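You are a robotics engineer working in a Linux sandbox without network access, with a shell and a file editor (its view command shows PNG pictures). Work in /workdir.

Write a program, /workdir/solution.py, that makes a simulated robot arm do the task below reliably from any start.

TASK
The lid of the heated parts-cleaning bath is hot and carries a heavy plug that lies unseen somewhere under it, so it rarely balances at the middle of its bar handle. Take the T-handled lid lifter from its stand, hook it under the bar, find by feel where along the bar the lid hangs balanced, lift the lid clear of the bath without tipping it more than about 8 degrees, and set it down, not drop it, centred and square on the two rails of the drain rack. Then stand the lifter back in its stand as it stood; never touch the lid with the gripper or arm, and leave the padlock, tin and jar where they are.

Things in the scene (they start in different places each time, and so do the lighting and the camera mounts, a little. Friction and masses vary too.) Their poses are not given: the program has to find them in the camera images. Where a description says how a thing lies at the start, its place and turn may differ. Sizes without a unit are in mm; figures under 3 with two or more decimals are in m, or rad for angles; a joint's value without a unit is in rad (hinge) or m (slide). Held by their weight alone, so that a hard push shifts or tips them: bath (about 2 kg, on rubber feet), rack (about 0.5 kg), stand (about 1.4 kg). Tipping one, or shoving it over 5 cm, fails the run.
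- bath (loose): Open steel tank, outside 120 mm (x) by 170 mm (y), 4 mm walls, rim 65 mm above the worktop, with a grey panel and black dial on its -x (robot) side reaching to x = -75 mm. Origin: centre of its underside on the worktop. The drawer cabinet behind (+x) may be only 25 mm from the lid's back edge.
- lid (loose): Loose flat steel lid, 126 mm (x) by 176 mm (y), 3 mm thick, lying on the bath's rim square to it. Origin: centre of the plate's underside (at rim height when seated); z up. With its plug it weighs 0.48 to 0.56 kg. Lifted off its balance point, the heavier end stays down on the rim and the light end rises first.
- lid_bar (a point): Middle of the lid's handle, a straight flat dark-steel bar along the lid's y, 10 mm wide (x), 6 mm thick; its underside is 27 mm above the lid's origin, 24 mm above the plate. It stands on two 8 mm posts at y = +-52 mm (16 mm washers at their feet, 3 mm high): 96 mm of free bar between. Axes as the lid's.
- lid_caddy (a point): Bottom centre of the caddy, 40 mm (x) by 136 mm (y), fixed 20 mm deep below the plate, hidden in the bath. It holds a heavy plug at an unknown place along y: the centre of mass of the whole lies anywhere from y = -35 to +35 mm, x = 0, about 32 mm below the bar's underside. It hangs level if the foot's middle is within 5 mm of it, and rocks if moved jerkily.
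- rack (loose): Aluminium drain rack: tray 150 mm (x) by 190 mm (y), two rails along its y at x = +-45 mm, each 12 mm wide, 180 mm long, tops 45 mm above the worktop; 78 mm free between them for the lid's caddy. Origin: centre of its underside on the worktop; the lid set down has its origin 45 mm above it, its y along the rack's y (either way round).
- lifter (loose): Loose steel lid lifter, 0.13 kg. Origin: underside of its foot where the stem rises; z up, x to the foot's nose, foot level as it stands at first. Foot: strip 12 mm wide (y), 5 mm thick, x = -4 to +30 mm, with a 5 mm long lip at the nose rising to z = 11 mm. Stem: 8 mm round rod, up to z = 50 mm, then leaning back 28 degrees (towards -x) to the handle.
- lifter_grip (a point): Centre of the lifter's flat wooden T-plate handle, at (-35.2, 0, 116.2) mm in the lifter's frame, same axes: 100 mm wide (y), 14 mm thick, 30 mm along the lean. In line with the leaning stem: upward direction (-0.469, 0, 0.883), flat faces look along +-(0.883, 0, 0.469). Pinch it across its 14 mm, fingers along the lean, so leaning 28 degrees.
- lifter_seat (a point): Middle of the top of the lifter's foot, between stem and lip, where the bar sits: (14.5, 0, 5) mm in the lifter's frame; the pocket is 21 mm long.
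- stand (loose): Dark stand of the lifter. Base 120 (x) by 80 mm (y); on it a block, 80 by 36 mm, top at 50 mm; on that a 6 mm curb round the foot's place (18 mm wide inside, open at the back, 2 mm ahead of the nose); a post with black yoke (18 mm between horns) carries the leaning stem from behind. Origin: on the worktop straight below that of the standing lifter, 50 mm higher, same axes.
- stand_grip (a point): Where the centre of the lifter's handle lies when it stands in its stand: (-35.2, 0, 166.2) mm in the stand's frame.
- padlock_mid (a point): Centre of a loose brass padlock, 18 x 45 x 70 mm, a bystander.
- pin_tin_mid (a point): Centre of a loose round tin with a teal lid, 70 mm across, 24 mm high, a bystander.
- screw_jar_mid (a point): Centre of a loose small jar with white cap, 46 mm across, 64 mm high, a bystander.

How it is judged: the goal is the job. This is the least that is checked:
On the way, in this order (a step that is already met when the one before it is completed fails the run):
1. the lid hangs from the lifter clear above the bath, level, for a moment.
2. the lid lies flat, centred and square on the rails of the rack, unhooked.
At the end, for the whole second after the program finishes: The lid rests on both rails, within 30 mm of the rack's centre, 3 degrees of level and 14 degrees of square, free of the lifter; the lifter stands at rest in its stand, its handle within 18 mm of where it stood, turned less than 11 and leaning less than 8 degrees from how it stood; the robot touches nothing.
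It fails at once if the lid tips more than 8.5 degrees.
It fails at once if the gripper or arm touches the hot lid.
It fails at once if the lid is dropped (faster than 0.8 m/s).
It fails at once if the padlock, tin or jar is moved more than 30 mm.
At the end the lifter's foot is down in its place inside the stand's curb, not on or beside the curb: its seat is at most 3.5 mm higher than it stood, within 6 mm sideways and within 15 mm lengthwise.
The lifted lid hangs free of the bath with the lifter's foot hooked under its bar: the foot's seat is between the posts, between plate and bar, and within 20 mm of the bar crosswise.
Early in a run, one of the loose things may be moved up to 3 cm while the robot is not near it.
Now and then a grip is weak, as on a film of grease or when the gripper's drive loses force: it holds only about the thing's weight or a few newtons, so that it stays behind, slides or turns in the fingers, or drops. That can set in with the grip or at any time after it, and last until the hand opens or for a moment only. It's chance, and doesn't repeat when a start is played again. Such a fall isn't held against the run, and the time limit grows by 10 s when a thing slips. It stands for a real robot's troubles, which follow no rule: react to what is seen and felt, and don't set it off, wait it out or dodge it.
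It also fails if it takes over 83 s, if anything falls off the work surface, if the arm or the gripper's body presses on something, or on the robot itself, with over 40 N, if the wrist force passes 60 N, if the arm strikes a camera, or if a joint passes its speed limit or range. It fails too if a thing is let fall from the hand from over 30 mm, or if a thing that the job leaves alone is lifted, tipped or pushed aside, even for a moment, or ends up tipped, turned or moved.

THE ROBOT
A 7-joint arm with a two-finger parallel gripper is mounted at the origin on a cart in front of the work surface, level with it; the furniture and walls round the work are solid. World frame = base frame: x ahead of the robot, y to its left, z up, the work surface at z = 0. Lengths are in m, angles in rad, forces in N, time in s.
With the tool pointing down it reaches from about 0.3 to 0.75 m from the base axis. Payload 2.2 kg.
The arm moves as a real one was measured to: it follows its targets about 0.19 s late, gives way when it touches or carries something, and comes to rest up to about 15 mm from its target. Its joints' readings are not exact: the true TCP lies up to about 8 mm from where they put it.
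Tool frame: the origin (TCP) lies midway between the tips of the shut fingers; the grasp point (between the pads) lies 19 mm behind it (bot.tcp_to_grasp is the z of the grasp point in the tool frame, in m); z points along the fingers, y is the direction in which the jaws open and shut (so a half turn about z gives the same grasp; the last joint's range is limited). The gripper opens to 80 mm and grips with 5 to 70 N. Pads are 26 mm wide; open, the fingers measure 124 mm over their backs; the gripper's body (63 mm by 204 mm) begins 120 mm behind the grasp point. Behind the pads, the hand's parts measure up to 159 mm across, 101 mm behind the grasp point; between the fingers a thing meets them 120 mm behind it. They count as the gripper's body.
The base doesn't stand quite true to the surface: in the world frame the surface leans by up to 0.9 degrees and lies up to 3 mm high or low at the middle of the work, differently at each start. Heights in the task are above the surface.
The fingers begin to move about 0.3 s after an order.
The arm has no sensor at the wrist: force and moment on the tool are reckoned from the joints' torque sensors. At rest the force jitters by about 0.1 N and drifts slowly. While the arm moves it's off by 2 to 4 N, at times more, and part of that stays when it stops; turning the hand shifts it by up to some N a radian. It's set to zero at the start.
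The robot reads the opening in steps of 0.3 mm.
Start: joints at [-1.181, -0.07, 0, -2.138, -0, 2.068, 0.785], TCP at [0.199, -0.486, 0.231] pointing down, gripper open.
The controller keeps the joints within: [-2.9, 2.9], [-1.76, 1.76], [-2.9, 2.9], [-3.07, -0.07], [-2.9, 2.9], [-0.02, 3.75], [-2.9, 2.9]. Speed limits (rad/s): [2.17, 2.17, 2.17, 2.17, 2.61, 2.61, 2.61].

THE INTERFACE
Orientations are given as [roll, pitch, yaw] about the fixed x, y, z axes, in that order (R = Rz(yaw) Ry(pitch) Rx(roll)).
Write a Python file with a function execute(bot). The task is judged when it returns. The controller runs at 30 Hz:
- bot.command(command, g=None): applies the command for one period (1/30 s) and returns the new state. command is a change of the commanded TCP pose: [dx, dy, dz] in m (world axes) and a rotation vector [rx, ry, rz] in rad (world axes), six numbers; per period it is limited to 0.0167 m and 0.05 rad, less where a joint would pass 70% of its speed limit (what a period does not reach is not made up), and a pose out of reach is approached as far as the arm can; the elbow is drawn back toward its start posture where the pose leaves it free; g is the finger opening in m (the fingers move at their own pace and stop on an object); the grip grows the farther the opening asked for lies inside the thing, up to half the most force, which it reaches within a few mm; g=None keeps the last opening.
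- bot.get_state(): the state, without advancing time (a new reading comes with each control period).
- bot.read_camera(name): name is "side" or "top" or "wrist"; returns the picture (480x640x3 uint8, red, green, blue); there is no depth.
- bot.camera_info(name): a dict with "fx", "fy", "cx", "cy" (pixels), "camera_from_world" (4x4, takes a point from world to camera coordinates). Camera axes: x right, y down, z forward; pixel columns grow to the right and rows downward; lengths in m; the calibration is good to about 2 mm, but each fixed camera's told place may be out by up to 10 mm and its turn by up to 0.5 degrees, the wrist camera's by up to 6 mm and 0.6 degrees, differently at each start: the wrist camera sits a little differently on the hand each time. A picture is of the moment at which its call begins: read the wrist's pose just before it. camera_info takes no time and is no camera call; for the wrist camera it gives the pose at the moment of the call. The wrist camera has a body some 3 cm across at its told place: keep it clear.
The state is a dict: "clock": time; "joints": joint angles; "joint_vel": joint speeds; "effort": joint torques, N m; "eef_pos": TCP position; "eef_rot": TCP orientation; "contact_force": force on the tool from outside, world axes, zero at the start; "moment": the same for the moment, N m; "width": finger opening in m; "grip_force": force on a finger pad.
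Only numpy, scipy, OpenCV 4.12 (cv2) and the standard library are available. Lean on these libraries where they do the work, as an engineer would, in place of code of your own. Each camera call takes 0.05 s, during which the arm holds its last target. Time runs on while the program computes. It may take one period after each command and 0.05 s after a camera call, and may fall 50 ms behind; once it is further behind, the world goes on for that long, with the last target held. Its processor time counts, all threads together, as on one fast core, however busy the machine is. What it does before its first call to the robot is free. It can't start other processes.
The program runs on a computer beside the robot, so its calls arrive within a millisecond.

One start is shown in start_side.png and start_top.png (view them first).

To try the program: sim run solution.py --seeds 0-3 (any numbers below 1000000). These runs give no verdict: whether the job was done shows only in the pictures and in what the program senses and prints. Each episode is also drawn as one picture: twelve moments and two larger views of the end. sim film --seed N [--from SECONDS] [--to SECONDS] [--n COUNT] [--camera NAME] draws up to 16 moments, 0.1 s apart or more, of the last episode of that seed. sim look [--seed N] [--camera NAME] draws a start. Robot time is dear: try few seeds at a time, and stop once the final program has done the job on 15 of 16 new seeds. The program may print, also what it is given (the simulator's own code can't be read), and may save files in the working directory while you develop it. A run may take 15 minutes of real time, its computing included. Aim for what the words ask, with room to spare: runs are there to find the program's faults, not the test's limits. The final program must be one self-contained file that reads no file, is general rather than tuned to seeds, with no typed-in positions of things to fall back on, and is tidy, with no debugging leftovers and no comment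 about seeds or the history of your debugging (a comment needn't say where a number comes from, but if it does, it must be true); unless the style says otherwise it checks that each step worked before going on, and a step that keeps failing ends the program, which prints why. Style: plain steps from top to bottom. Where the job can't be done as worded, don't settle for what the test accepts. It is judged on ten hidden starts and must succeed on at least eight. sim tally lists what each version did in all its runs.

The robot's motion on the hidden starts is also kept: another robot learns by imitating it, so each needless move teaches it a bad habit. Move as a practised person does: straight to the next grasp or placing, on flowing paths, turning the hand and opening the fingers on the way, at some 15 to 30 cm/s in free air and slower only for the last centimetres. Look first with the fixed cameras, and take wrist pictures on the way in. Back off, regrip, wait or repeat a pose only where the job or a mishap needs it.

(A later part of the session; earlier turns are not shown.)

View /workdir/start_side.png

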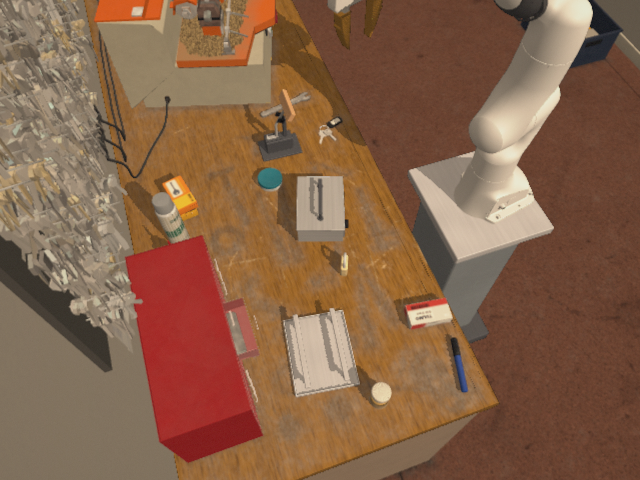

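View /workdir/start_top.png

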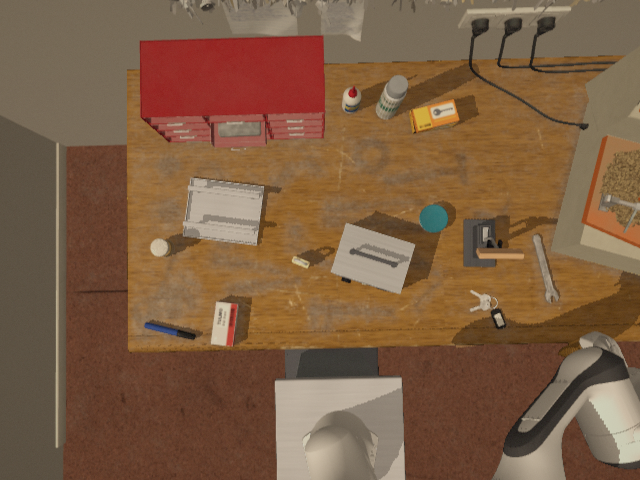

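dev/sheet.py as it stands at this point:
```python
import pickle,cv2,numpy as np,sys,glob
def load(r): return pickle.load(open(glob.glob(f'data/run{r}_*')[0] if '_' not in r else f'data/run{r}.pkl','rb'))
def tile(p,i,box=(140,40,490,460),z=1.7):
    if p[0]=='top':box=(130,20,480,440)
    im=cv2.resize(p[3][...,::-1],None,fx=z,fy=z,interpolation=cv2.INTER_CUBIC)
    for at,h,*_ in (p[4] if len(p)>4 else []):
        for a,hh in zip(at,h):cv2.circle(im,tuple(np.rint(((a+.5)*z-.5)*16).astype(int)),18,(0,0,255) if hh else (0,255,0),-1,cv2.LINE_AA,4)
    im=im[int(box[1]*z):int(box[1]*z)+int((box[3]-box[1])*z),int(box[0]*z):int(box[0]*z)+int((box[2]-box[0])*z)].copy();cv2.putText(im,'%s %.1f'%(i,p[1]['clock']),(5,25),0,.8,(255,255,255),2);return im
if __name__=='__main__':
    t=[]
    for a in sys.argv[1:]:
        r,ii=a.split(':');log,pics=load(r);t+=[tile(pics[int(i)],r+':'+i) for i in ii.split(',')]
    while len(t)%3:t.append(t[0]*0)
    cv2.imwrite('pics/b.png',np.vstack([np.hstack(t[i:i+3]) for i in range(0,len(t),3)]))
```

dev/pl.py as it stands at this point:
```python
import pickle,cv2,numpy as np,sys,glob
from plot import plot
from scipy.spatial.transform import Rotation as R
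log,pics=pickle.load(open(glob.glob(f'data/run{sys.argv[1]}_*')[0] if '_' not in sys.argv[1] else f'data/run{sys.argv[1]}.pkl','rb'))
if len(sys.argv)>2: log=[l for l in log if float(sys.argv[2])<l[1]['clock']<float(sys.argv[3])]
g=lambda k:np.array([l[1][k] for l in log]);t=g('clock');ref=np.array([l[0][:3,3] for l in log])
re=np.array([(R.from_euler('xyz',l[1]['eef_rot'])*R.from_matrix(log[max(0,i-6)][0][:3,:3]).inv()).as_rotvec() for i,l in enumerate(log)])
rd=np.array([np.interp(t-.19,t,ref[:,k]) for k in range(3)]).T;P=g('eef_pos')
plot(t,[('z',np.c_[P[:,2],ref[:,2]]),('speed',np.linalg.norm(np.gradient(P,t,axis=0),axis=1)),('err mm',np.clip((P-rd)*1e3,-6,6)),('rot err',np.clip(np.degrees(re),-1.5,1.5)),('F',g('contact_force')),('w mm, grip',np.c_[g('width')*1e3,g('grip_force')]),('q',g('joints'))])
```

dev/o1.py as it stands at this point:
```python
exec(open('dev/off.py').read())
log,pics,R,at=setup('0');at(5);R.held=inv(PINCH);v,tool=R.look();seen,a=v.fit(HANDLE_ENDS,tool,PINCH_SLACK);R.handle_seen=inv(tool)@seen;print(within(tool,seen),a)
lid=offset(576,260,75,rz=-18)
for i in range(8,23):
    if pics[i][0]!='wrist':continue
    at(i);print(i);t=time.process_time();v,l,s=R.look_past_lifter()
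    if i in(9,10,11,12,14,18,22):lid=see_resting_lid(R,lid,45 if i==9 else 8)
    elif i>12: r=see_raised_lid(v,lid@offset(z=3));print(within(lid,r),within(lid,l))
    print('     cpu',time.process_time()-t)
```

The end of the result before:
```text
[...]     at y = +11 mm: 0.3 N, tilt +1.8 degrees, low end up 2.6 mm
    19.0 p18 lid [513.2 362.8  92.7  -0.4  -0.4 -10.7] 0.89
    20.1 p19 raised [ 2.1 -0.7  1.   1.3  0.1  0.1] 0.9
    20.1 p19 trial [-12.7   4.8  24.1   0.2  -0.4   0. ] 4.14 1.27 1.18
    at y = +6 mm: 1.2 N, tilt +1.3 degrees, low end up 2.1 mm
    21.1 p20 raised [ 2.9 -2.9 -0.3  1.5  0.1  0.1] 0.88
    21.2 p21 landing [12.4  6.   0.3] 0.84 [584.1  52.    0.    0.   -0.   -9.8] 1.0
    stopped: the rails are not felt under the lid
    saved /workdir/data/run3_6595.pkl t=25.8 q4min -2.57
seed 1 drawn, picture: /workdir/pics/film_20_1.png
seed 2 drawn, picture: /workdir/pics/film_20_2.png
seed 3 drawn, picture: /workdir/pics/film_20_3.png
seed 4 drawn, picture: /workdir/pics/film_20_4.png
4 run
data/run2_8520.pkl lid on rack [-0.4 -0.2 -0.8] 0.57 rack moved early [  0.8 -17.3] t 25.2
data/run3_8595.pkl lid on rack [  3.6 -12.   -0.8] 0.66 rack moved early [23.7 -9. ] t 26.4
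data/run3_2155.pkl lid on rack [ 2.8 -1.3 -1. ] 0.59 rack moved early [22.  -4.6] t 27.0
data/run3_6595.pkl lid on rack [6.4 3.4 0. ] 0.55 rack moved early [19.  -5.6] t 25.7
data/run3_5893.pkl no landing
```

```bash
cd /workdir; python3 dev/sheet.py 3_5893:3,4,5,6,7,25; cp pics/b.png pics/c.png; python3 dev/sheet.py 3_6595:12,13,14,15,16,17; python3 dev/pl.py 3_6595 9 21
```

View /workdir/pics/c.png

View /workdir/pics/b.png

View /workdir/pics/a.png

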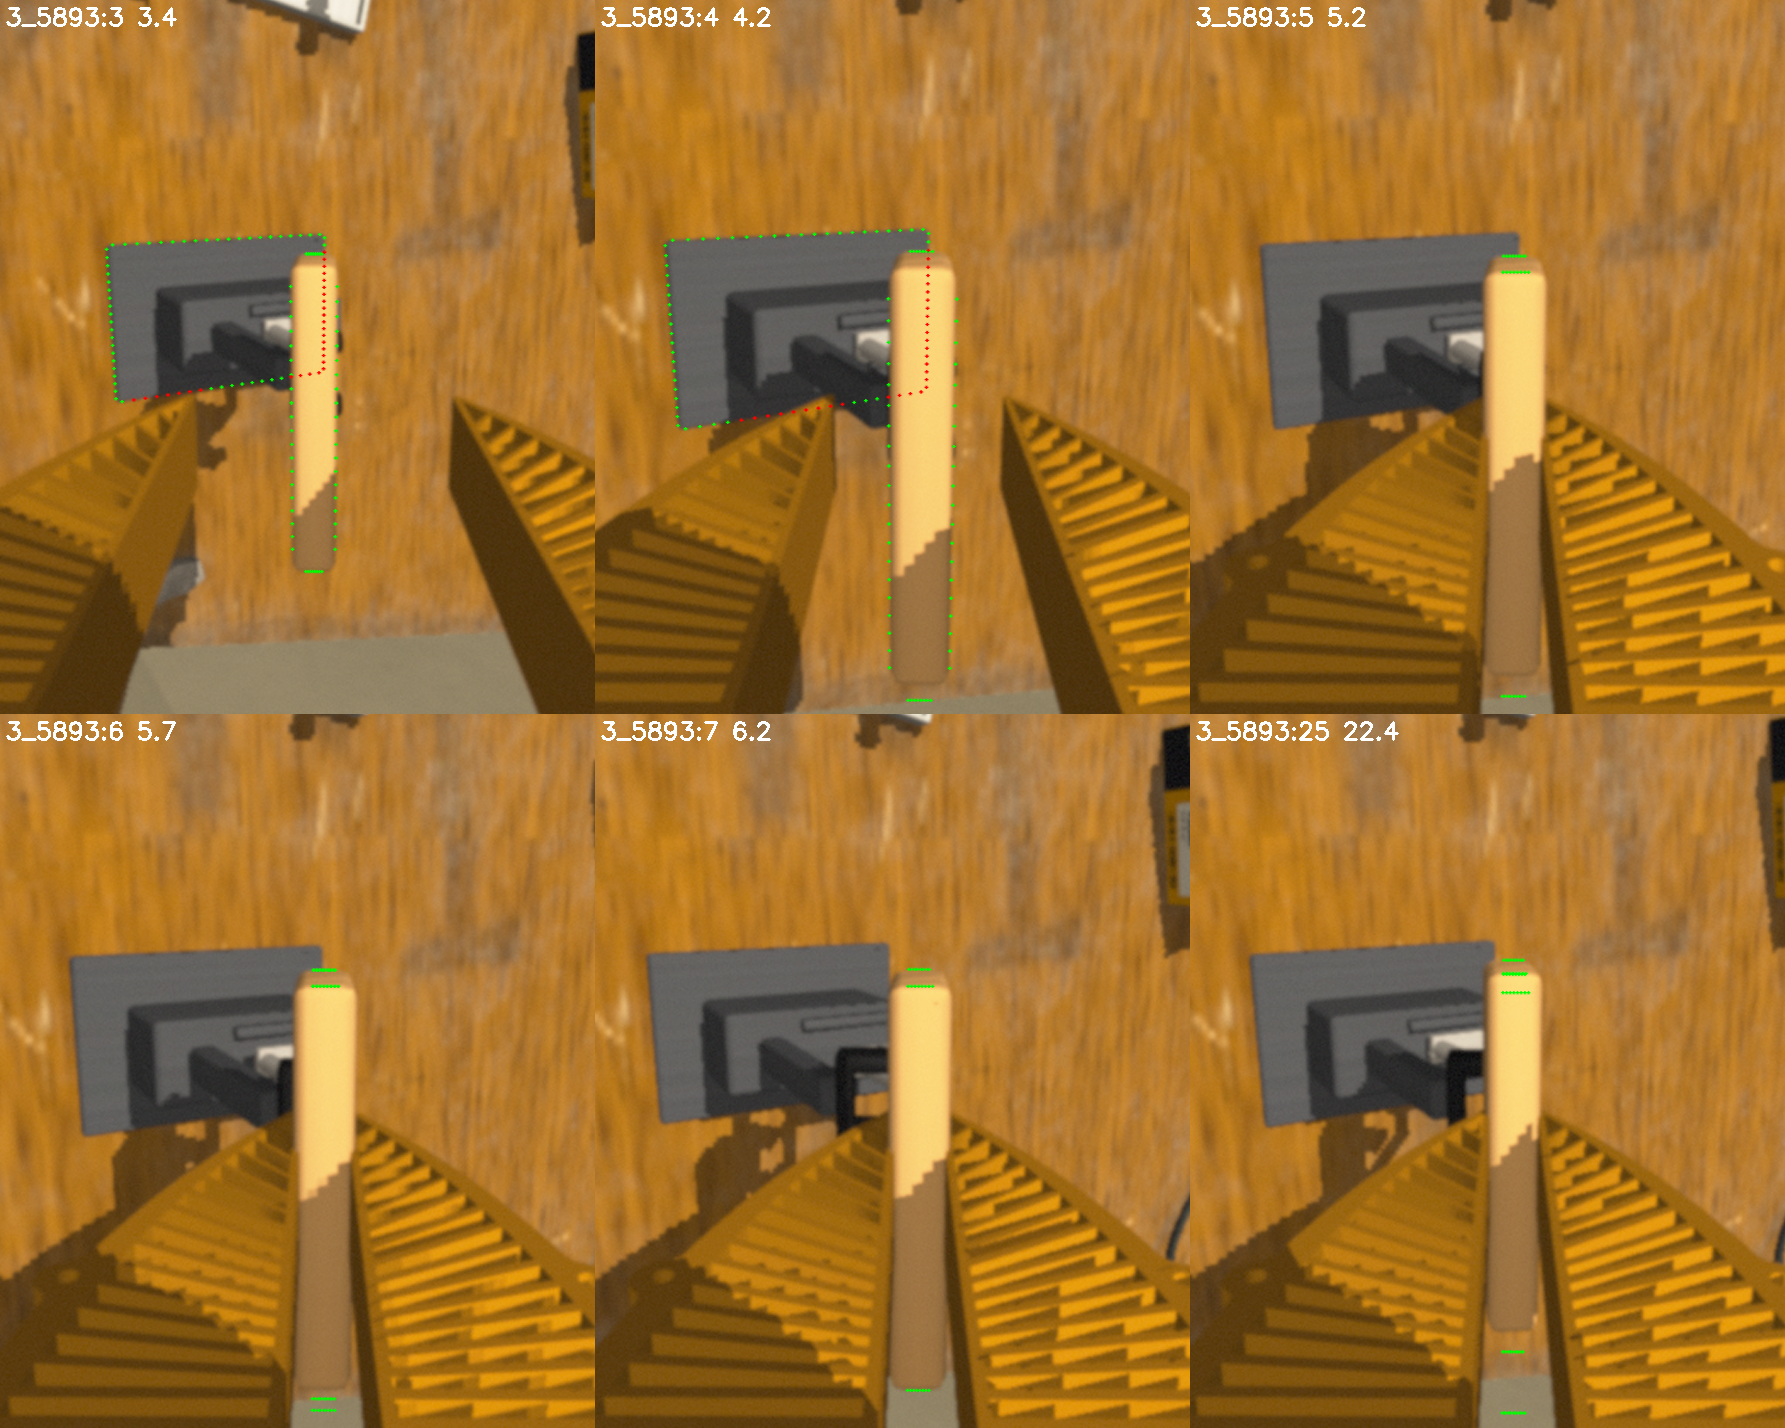

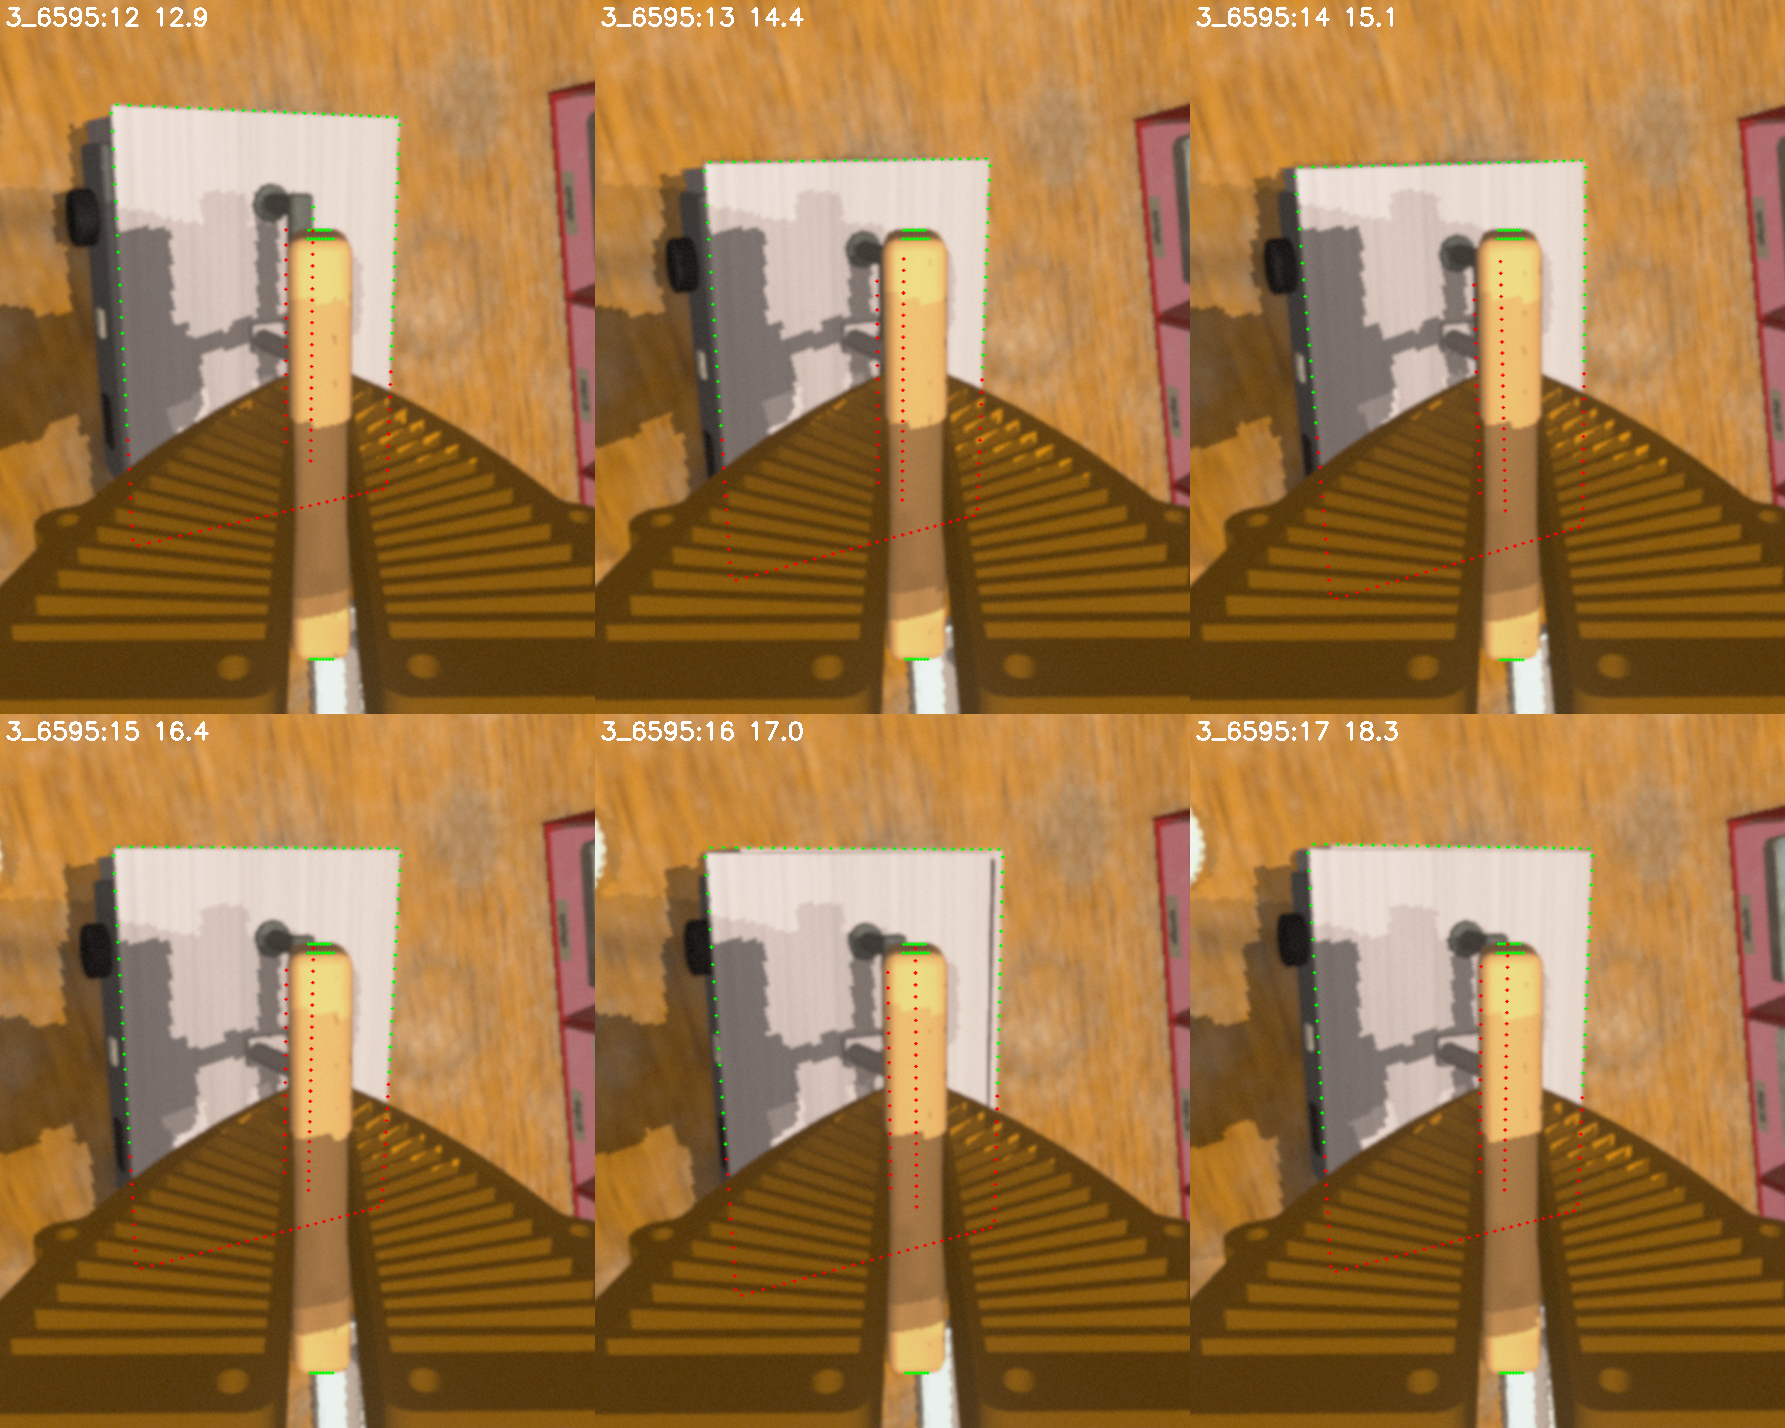

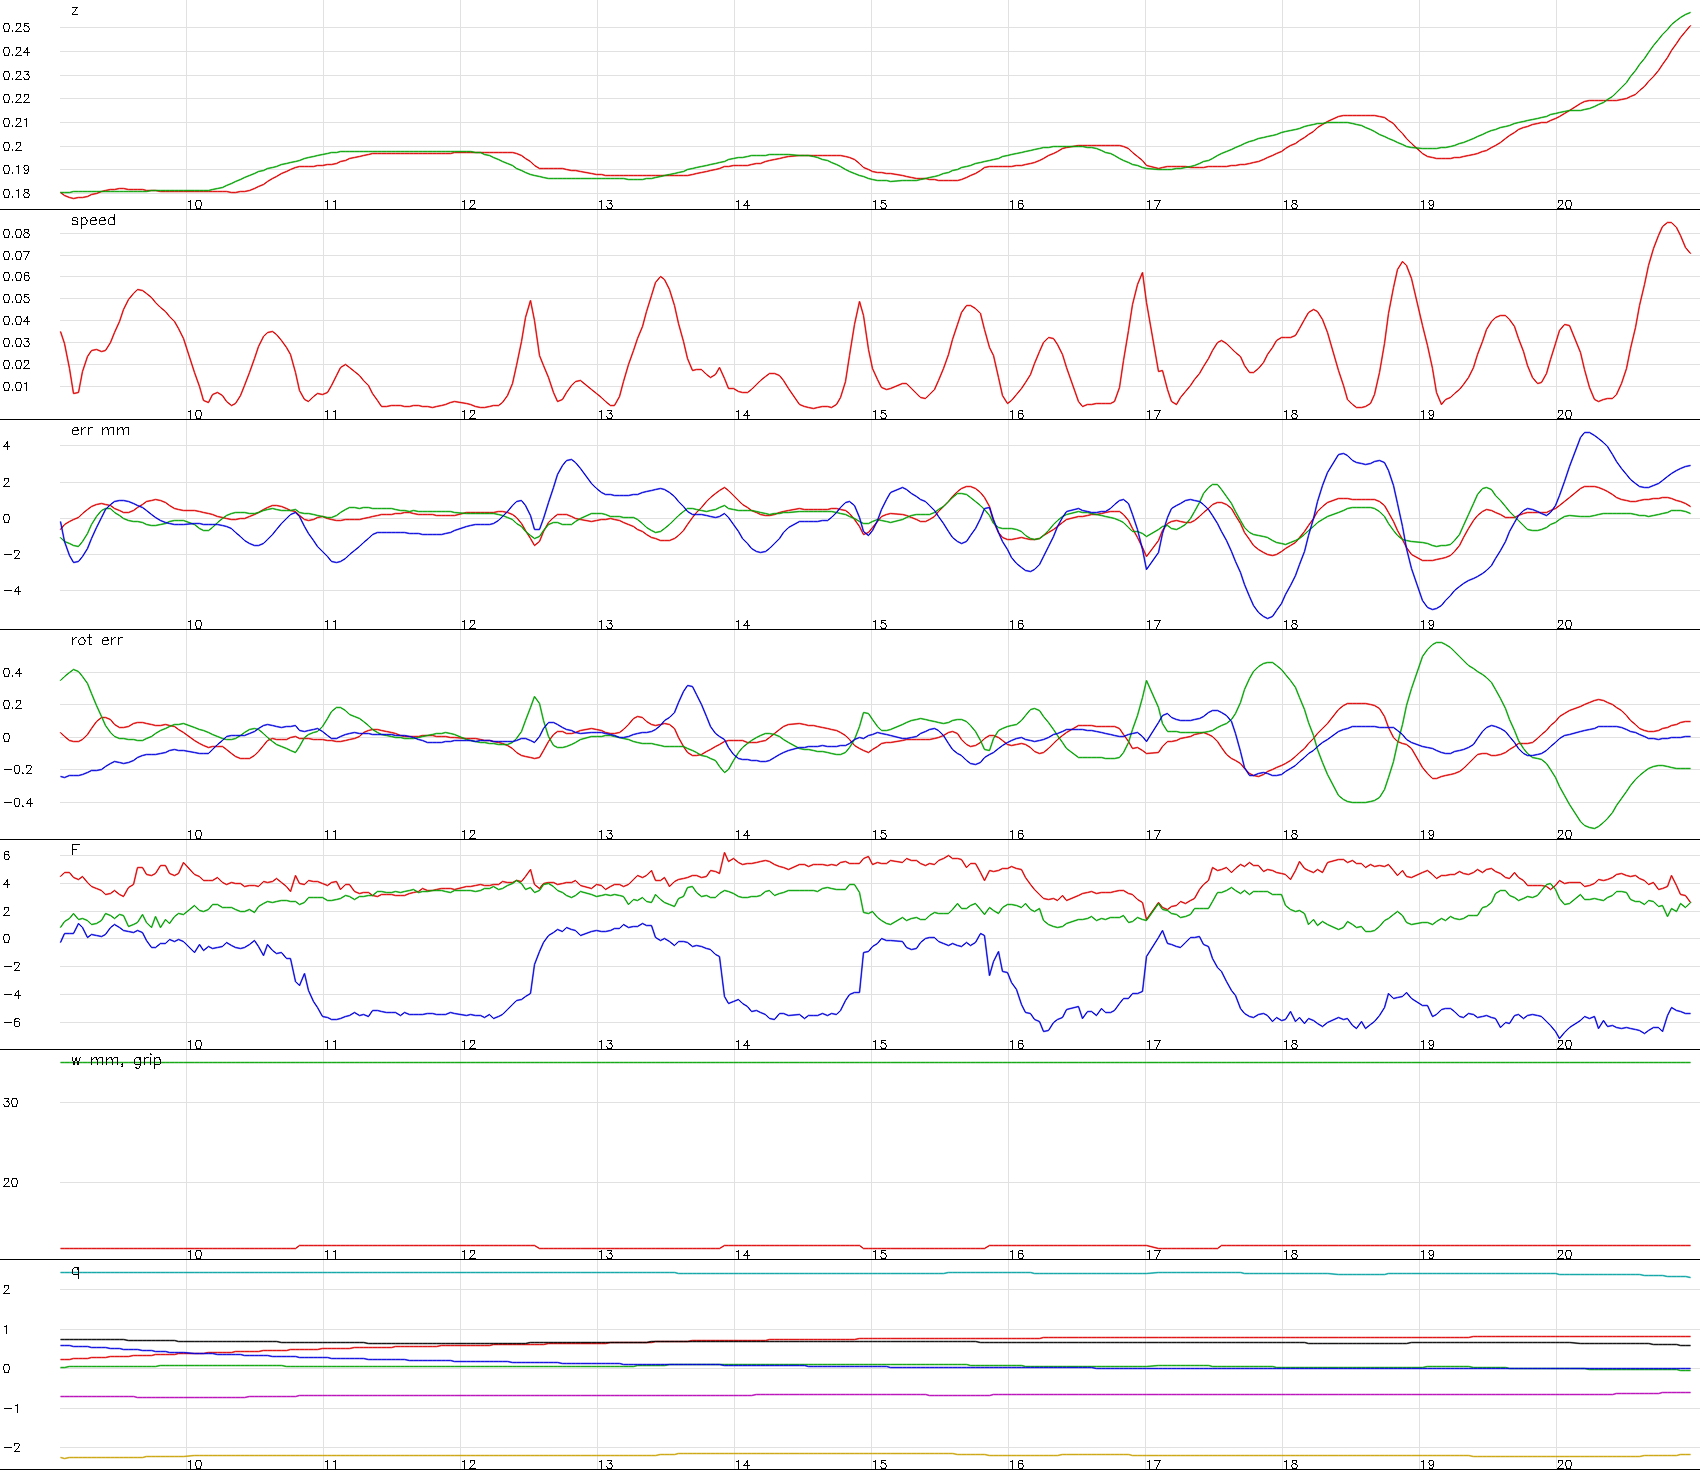

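```bash
cd /workdir; export OPENBLAS_NUM_THREADS=1; python3 dev/sheet.py 3_8595:15,16,18,19 3_2155:15,19; python3 - <<'E'
exec(open('dev/off.py').read())
t=[]
for f in sorted(glob.glob('data/run[23]_*')):
    log,pics=pickle.load(open(f,'rb'))
    for i,p in enumerate(pics):
        if p[0]=='wrist' and p[1]['width']<.02 and i%3==0 or i==25 and p[0]=='wrist':
            at=[a for a in p[4] if len(a[0])==24][0][0];u=int(at[:8,0].mean())
            c=p[3][225:480,u-4:u+5].astype(float).mean(1);tt=tint_of(c)
            print(f[-10:-4],i,int(at[:8,1].mean()),' '.join('%2d'%(100*x) for x in tt[::25][:6]),'|',' '.join('%2d'%(100*x) for x in tt[175::4]))
E
```

View /workdir/pics/b.png

```text
Traceback (most recent call last):
  File "<stdin>", line 1, in <module>
  File "<string>", line 3, in <module>
ModuleNotFoundError: No module named 'sheet'
```

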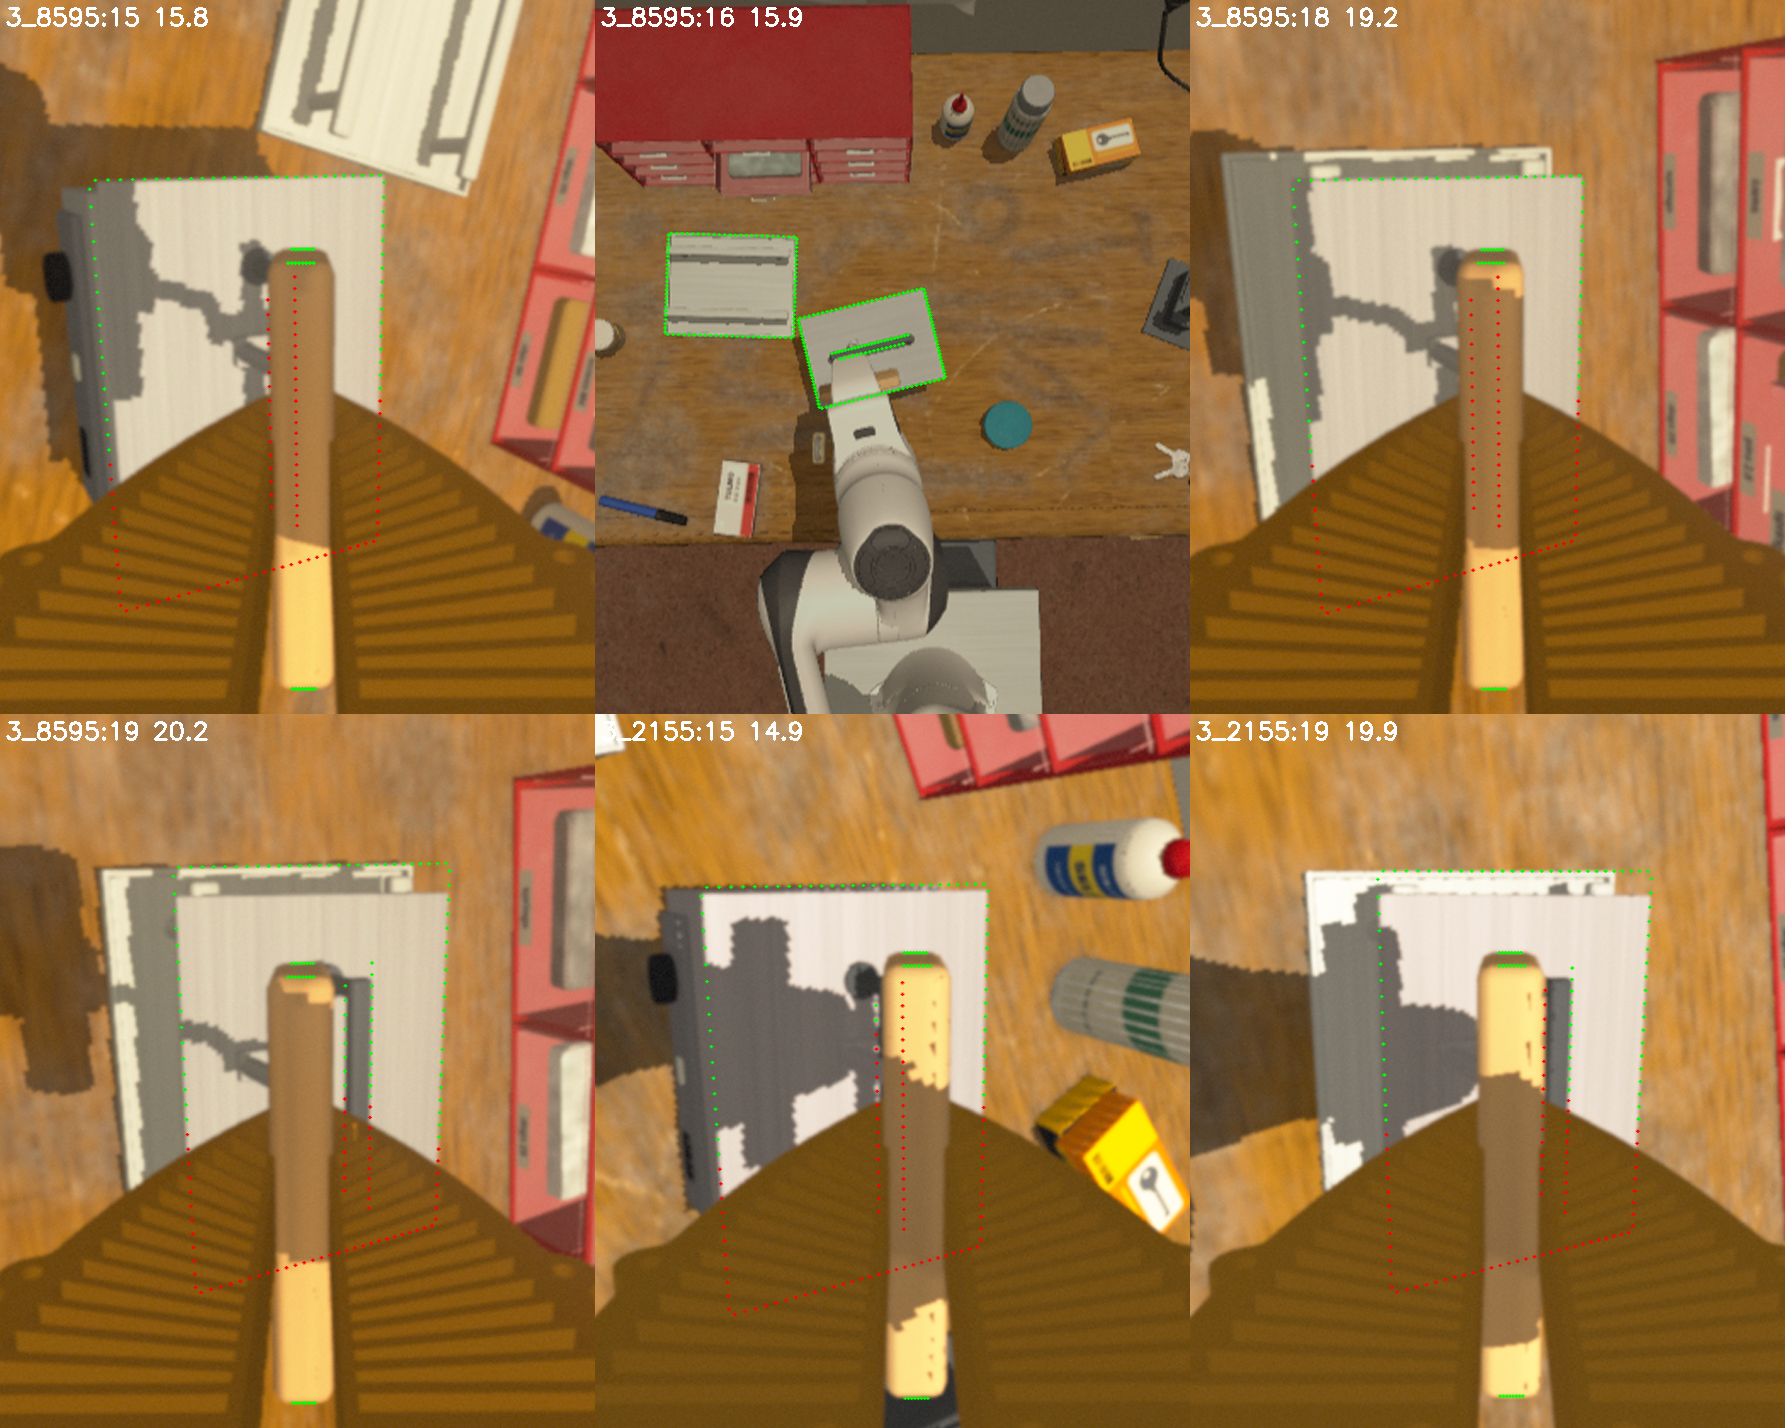

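```bash
cd /workdir; export OPENBLAS_NUM_THREADS=1 PYTHONPATH=dev; python3 - <<'E'
exec(open('dev/off.py').read())
t=[]
for f in sorted(glob.glob('data/run[23]_*')):
    log,pics=pickle.load(open(f,'rb'))
    T=[p for p in pics if p[0]=='top'];a,b=[cv2.cvtColor(p[3],cv2.COLOR_RGB2GRAY) for p in T[:2]];t.append(cv2.resize(np.dstack([a,b,b])[100:350,120:560],None,fx=2,fy=2))
    for i,p in enumerate(pics):
        if p[0]=='wrist' and p[1]['width']<.02 and (i%3==0 or i==25):
            at=[a for a in p[4] if len(a[0])==24][0][0];u=int(at[:8,0].mean())
            c=p[3][225:480,u-4:u+5].astype(float).mean(1);tt=tint_of(c)
            print(f[-10:-4],i,int(at[:8,1].mean()),' '.join('%2d'%(100*x) for x in tt[::25][:6]),'|',' '.join('%2d'%(100*x) for x in tt[175::4]))
t.append(t[0]*0);cv2.imwrite('pics/b.png',np.vstack([np.hstack(t[i:i+2]) for i in(0,2,4)]))
E
```

View /workdir/pics/b.png

```text
Traceback (most recent call last):
  File "<stdin>", line 1, in <module>
  File "<string>", line 1, in <module>
  File "<string>", line 6, in <module>
ModuleNotFoundError: No module named 'cv2'
```

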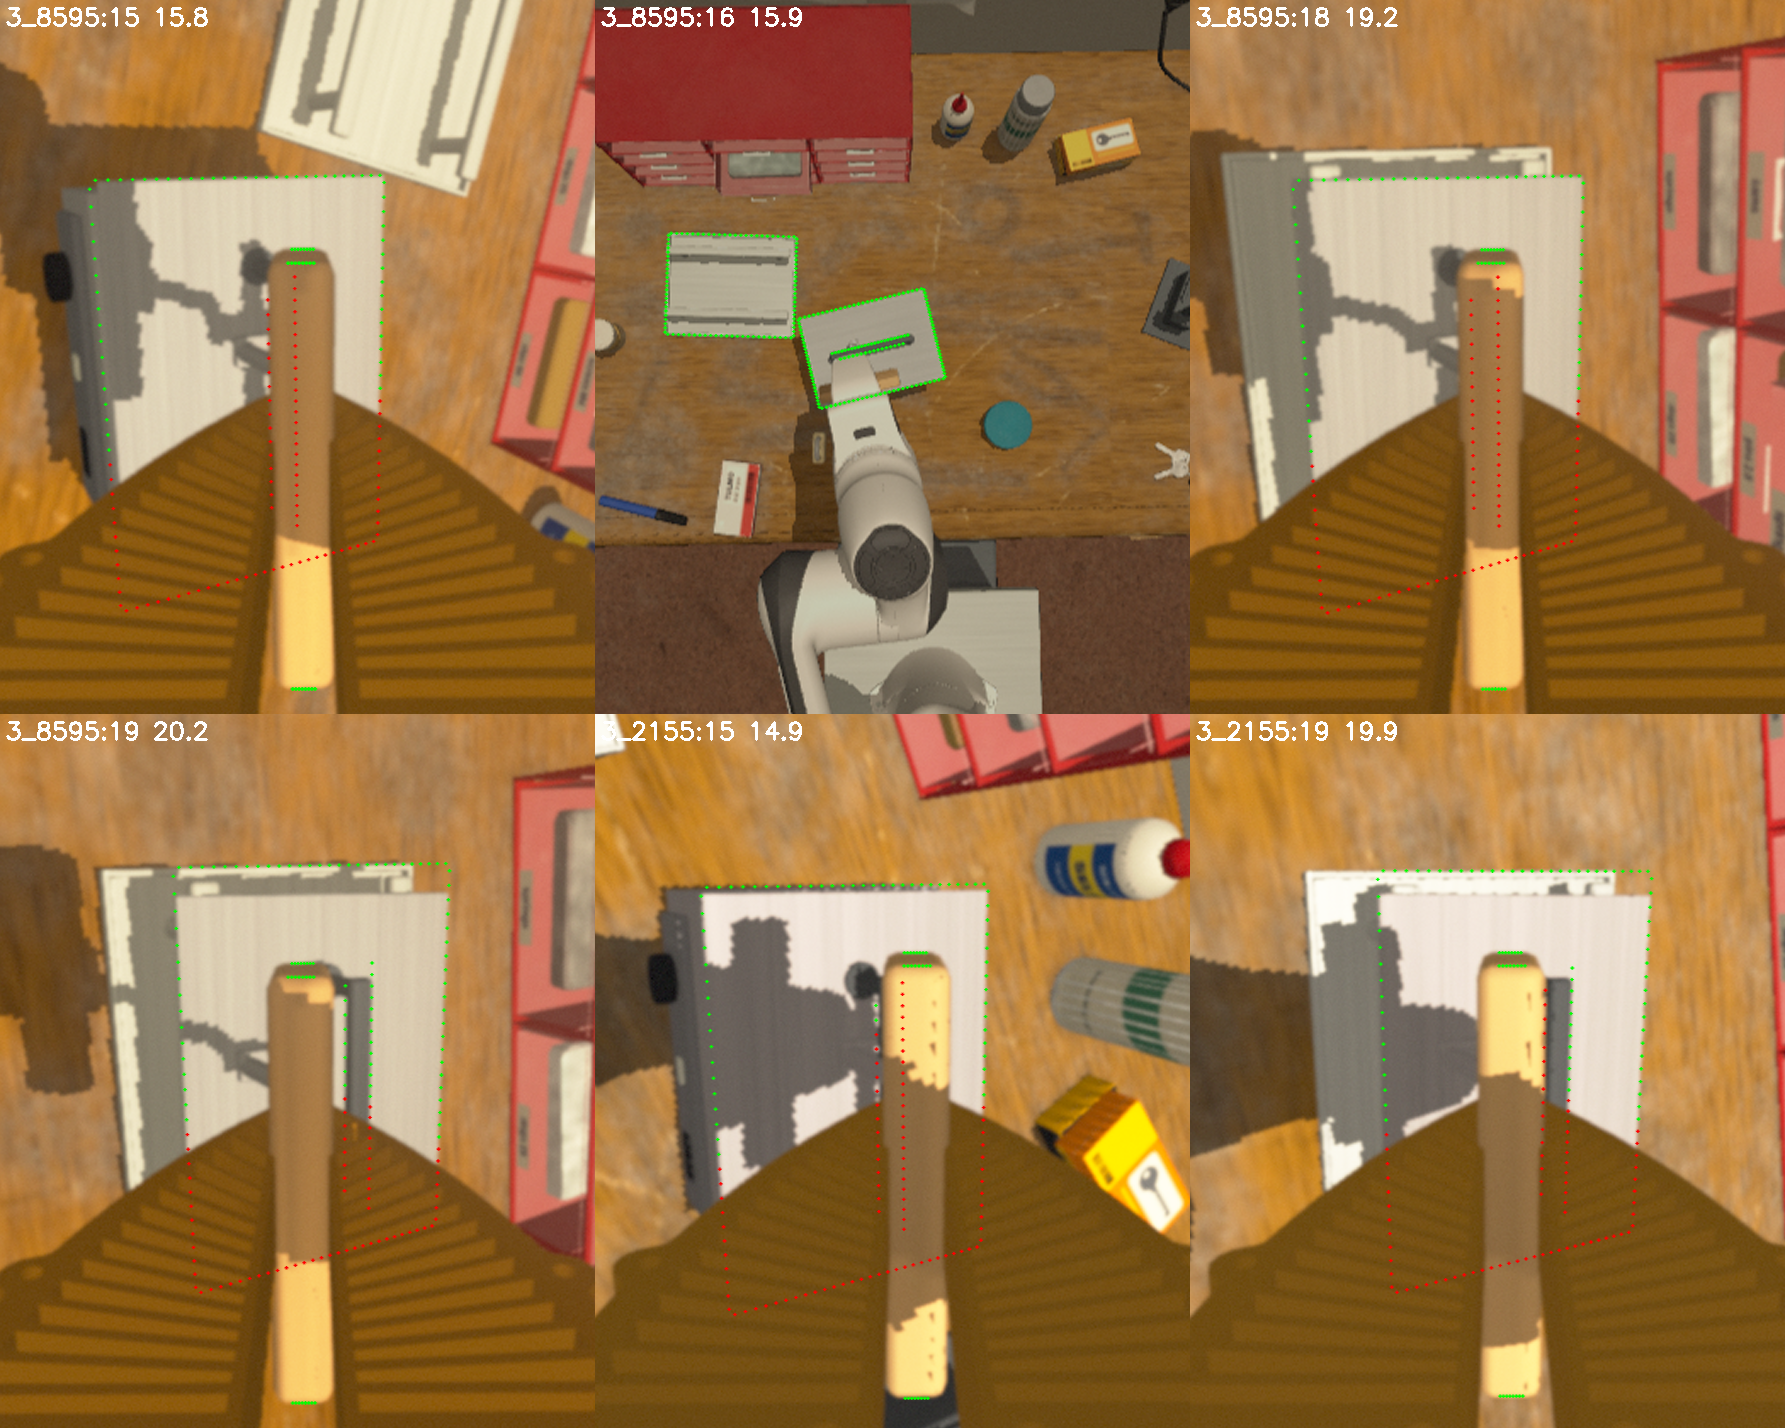

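```bash
cd /workdir; export OPENBLAS_NUM_THREADS=1; cat > dev/o4.py <<'E'
exec(open('dev/off.py').read())
t=[]
for f in sorted(glob.glob('data/run[23]_*')):
    log,pics=pickle.load(open(f,'rb'))
    T=[p for p in pics if p[0]=='top'];a,b=[cv2.cvtColor(p[3],cv2.COLOR_RGB2GRAY) for p in T[:2]];t.append(cv2.resize(np.dstack([a,b,b])[100:350,120:560],None,fx=1.6,fy=1.6))
    for i,p in enumerate(pics):
        if p[0]=='wrist' and p[1]['width']<.02 and (i%3==0 or i==25):
            at=[a for a in p[4] if len(a[0])==24][0][0];u=int(at[:8,0].mean())
            c=p[3][225:480,u-4:u+5].astype(float).mean(1);tt=tint_of(c)
            print(f[-10:-4],i,int(at[:8,1].mean()),' '.join('%2d'%(100*x) for x in tt[::25][:6]),'|',' '.join('%2d'%(100*x) for x in tt[175::4]))
t.append(t[0]*0);cv2.imwrite('pics/b.png',np.vstack([np.hstack(t[i:i+2]) for i in(0,2,4)]))
E
python3 dev/o4.py
```

View /workdir/pics/b.png

```text
2_8520 6 446 36 36 36 35 36 36 | 36 35 36 36 36 36 36 36 36 36 36 35 57 55 52 54 56 55 55 52
2_8520 9 447 36 36 36 35 36 36 | 36 36 36 36 36 35 35 36 36 36 36 36 59 66 67 66 64 68 58 27
2_8520 12 446 36 36 36 36 35 35 | 36 35 36 36 36 36 36 36 37 36 35 36 31 32 36 34 15  8  7  5
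2_8520 18 447 35 35 35 33 35 35 | 35 35 36 36 36 35 36 36 36 36 36 35 37 33 31 21 14 14 14 14
3_2155 6 441 25 35 35 35 35 34 | 35 36 27 23 23 23 23 23 23 23 31 51 46 40 35 32 33 27 15 15
3_2155 9 441 28 32 35 36 35 36 | 28 26 26 26 26 26 27 26 26 26 31  3  3  4  4  4  3  3  3  3
3_2155 12 441 28 33 35 35 35 36 | 32 27 27 27 27 27 27 27 27 27 31  3  2  1  3  2  2  1  2  1
3_2155 15 442 30 33 35 35 35 36 | 29 28 29 29 29 28 28 29 29 28 34  1  1  2  3  3  2  3  3  2
3_2155 18 440 29 35 35 35 35 36 | 36 37 27 27 27 28 28 27 27 28 33 32 34 34 33 36 40 40 40 43
3_2155 21 441 25 35 35 35 35 36 | 35 34 23 23 23 23 23 23 23 23 30 16 15 15 15 15 15 15 15 15
3_5893 6 449 34 35 35 35 40 40 | 39 39 40 40 40 40 40 39 40 38 32 18 17 17 17 16 17 17 17 17
3_5893 12 443 34 35 35 35 39 39 | 40 40 40 40 40 40 40 40 40 39 35 20 17 17 17 17 17 16 17 17
3_5893 18 450 34 35 34 35 40 39 | 40 40 40 40 40 40 40 40 39 39 35 25 17 17 17 17 16 17 17 16
3_5893 24 445 34 34 35 35 40 40 | 40 40 40 40 40 40 40 45 45 40 36 32 17 17 17 17 17 17 17 17
3_5893 25 450 34 34 34 40 40 40 | 40 56 54 52 43 41 36 31 17 17 17 17 17 17 17 17 17 17 17 17
3_6595 6 427 29 35 36 40 40 40 | 40 40 39 39 37 33 35 53 57 55 59 61 62 59 59 63 63 62 60 63
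3_6595 9 426 34 35 35 40 39 40 | 40 35 33 33 34 33 34 47 48 49 46 44 43 43 43 52 56 55 55 51
3_6595 12 427 34 35 35 39 40 40 | 39 33 33 33 33 33 33  6  0  1  1  0  0  0  1  2  1  2  2  3
3_6595 15 427 34 35 35 39 40 40 | 39 34 33 33 33 32 33  5  1  2  2  1  1  2  3  4  4  5  5  7
3_6595 18 427 35 35 35 39 40 40 | 40 35 33 33 33 33 34 31 26 24 25 32 35 36 40 43 48 52 56 57
3_8595 6 444 38 43 43 43 42 43 | 36 36 35 35 35 35 35 35 35 35 35 38 20 20 20 20 20 20 19 20
3_8595 9 444 38 40 41 42 43 43 | 37 37 37 36 36 37 37 36 36 37 37 43 48 50 46 41 41 43 40 38
3_8595 12 444 39 40 41 43 43 43 | 38 37 37 37 37 37 37 37 38 37 37 45 59 59 59 58 54 52 56 57
3_8595 15 444 38 40 41 42 42 43 | 38 38 37 38 38 37 37 37 37 37 37 41 36 38 39 42 38 37 39 43
3_8595 18 444 39 39 41 43 43 43 | 39 39 39 39 39 39 39 39 39 39 39 47 66 68 75 70 72 74 67 66
3_8595 21 444 38 42 42 43 43 43 | 35 36 35 35 35 35 35 35 35 35 35 38 20 20 20 20 20 19 20 20
```

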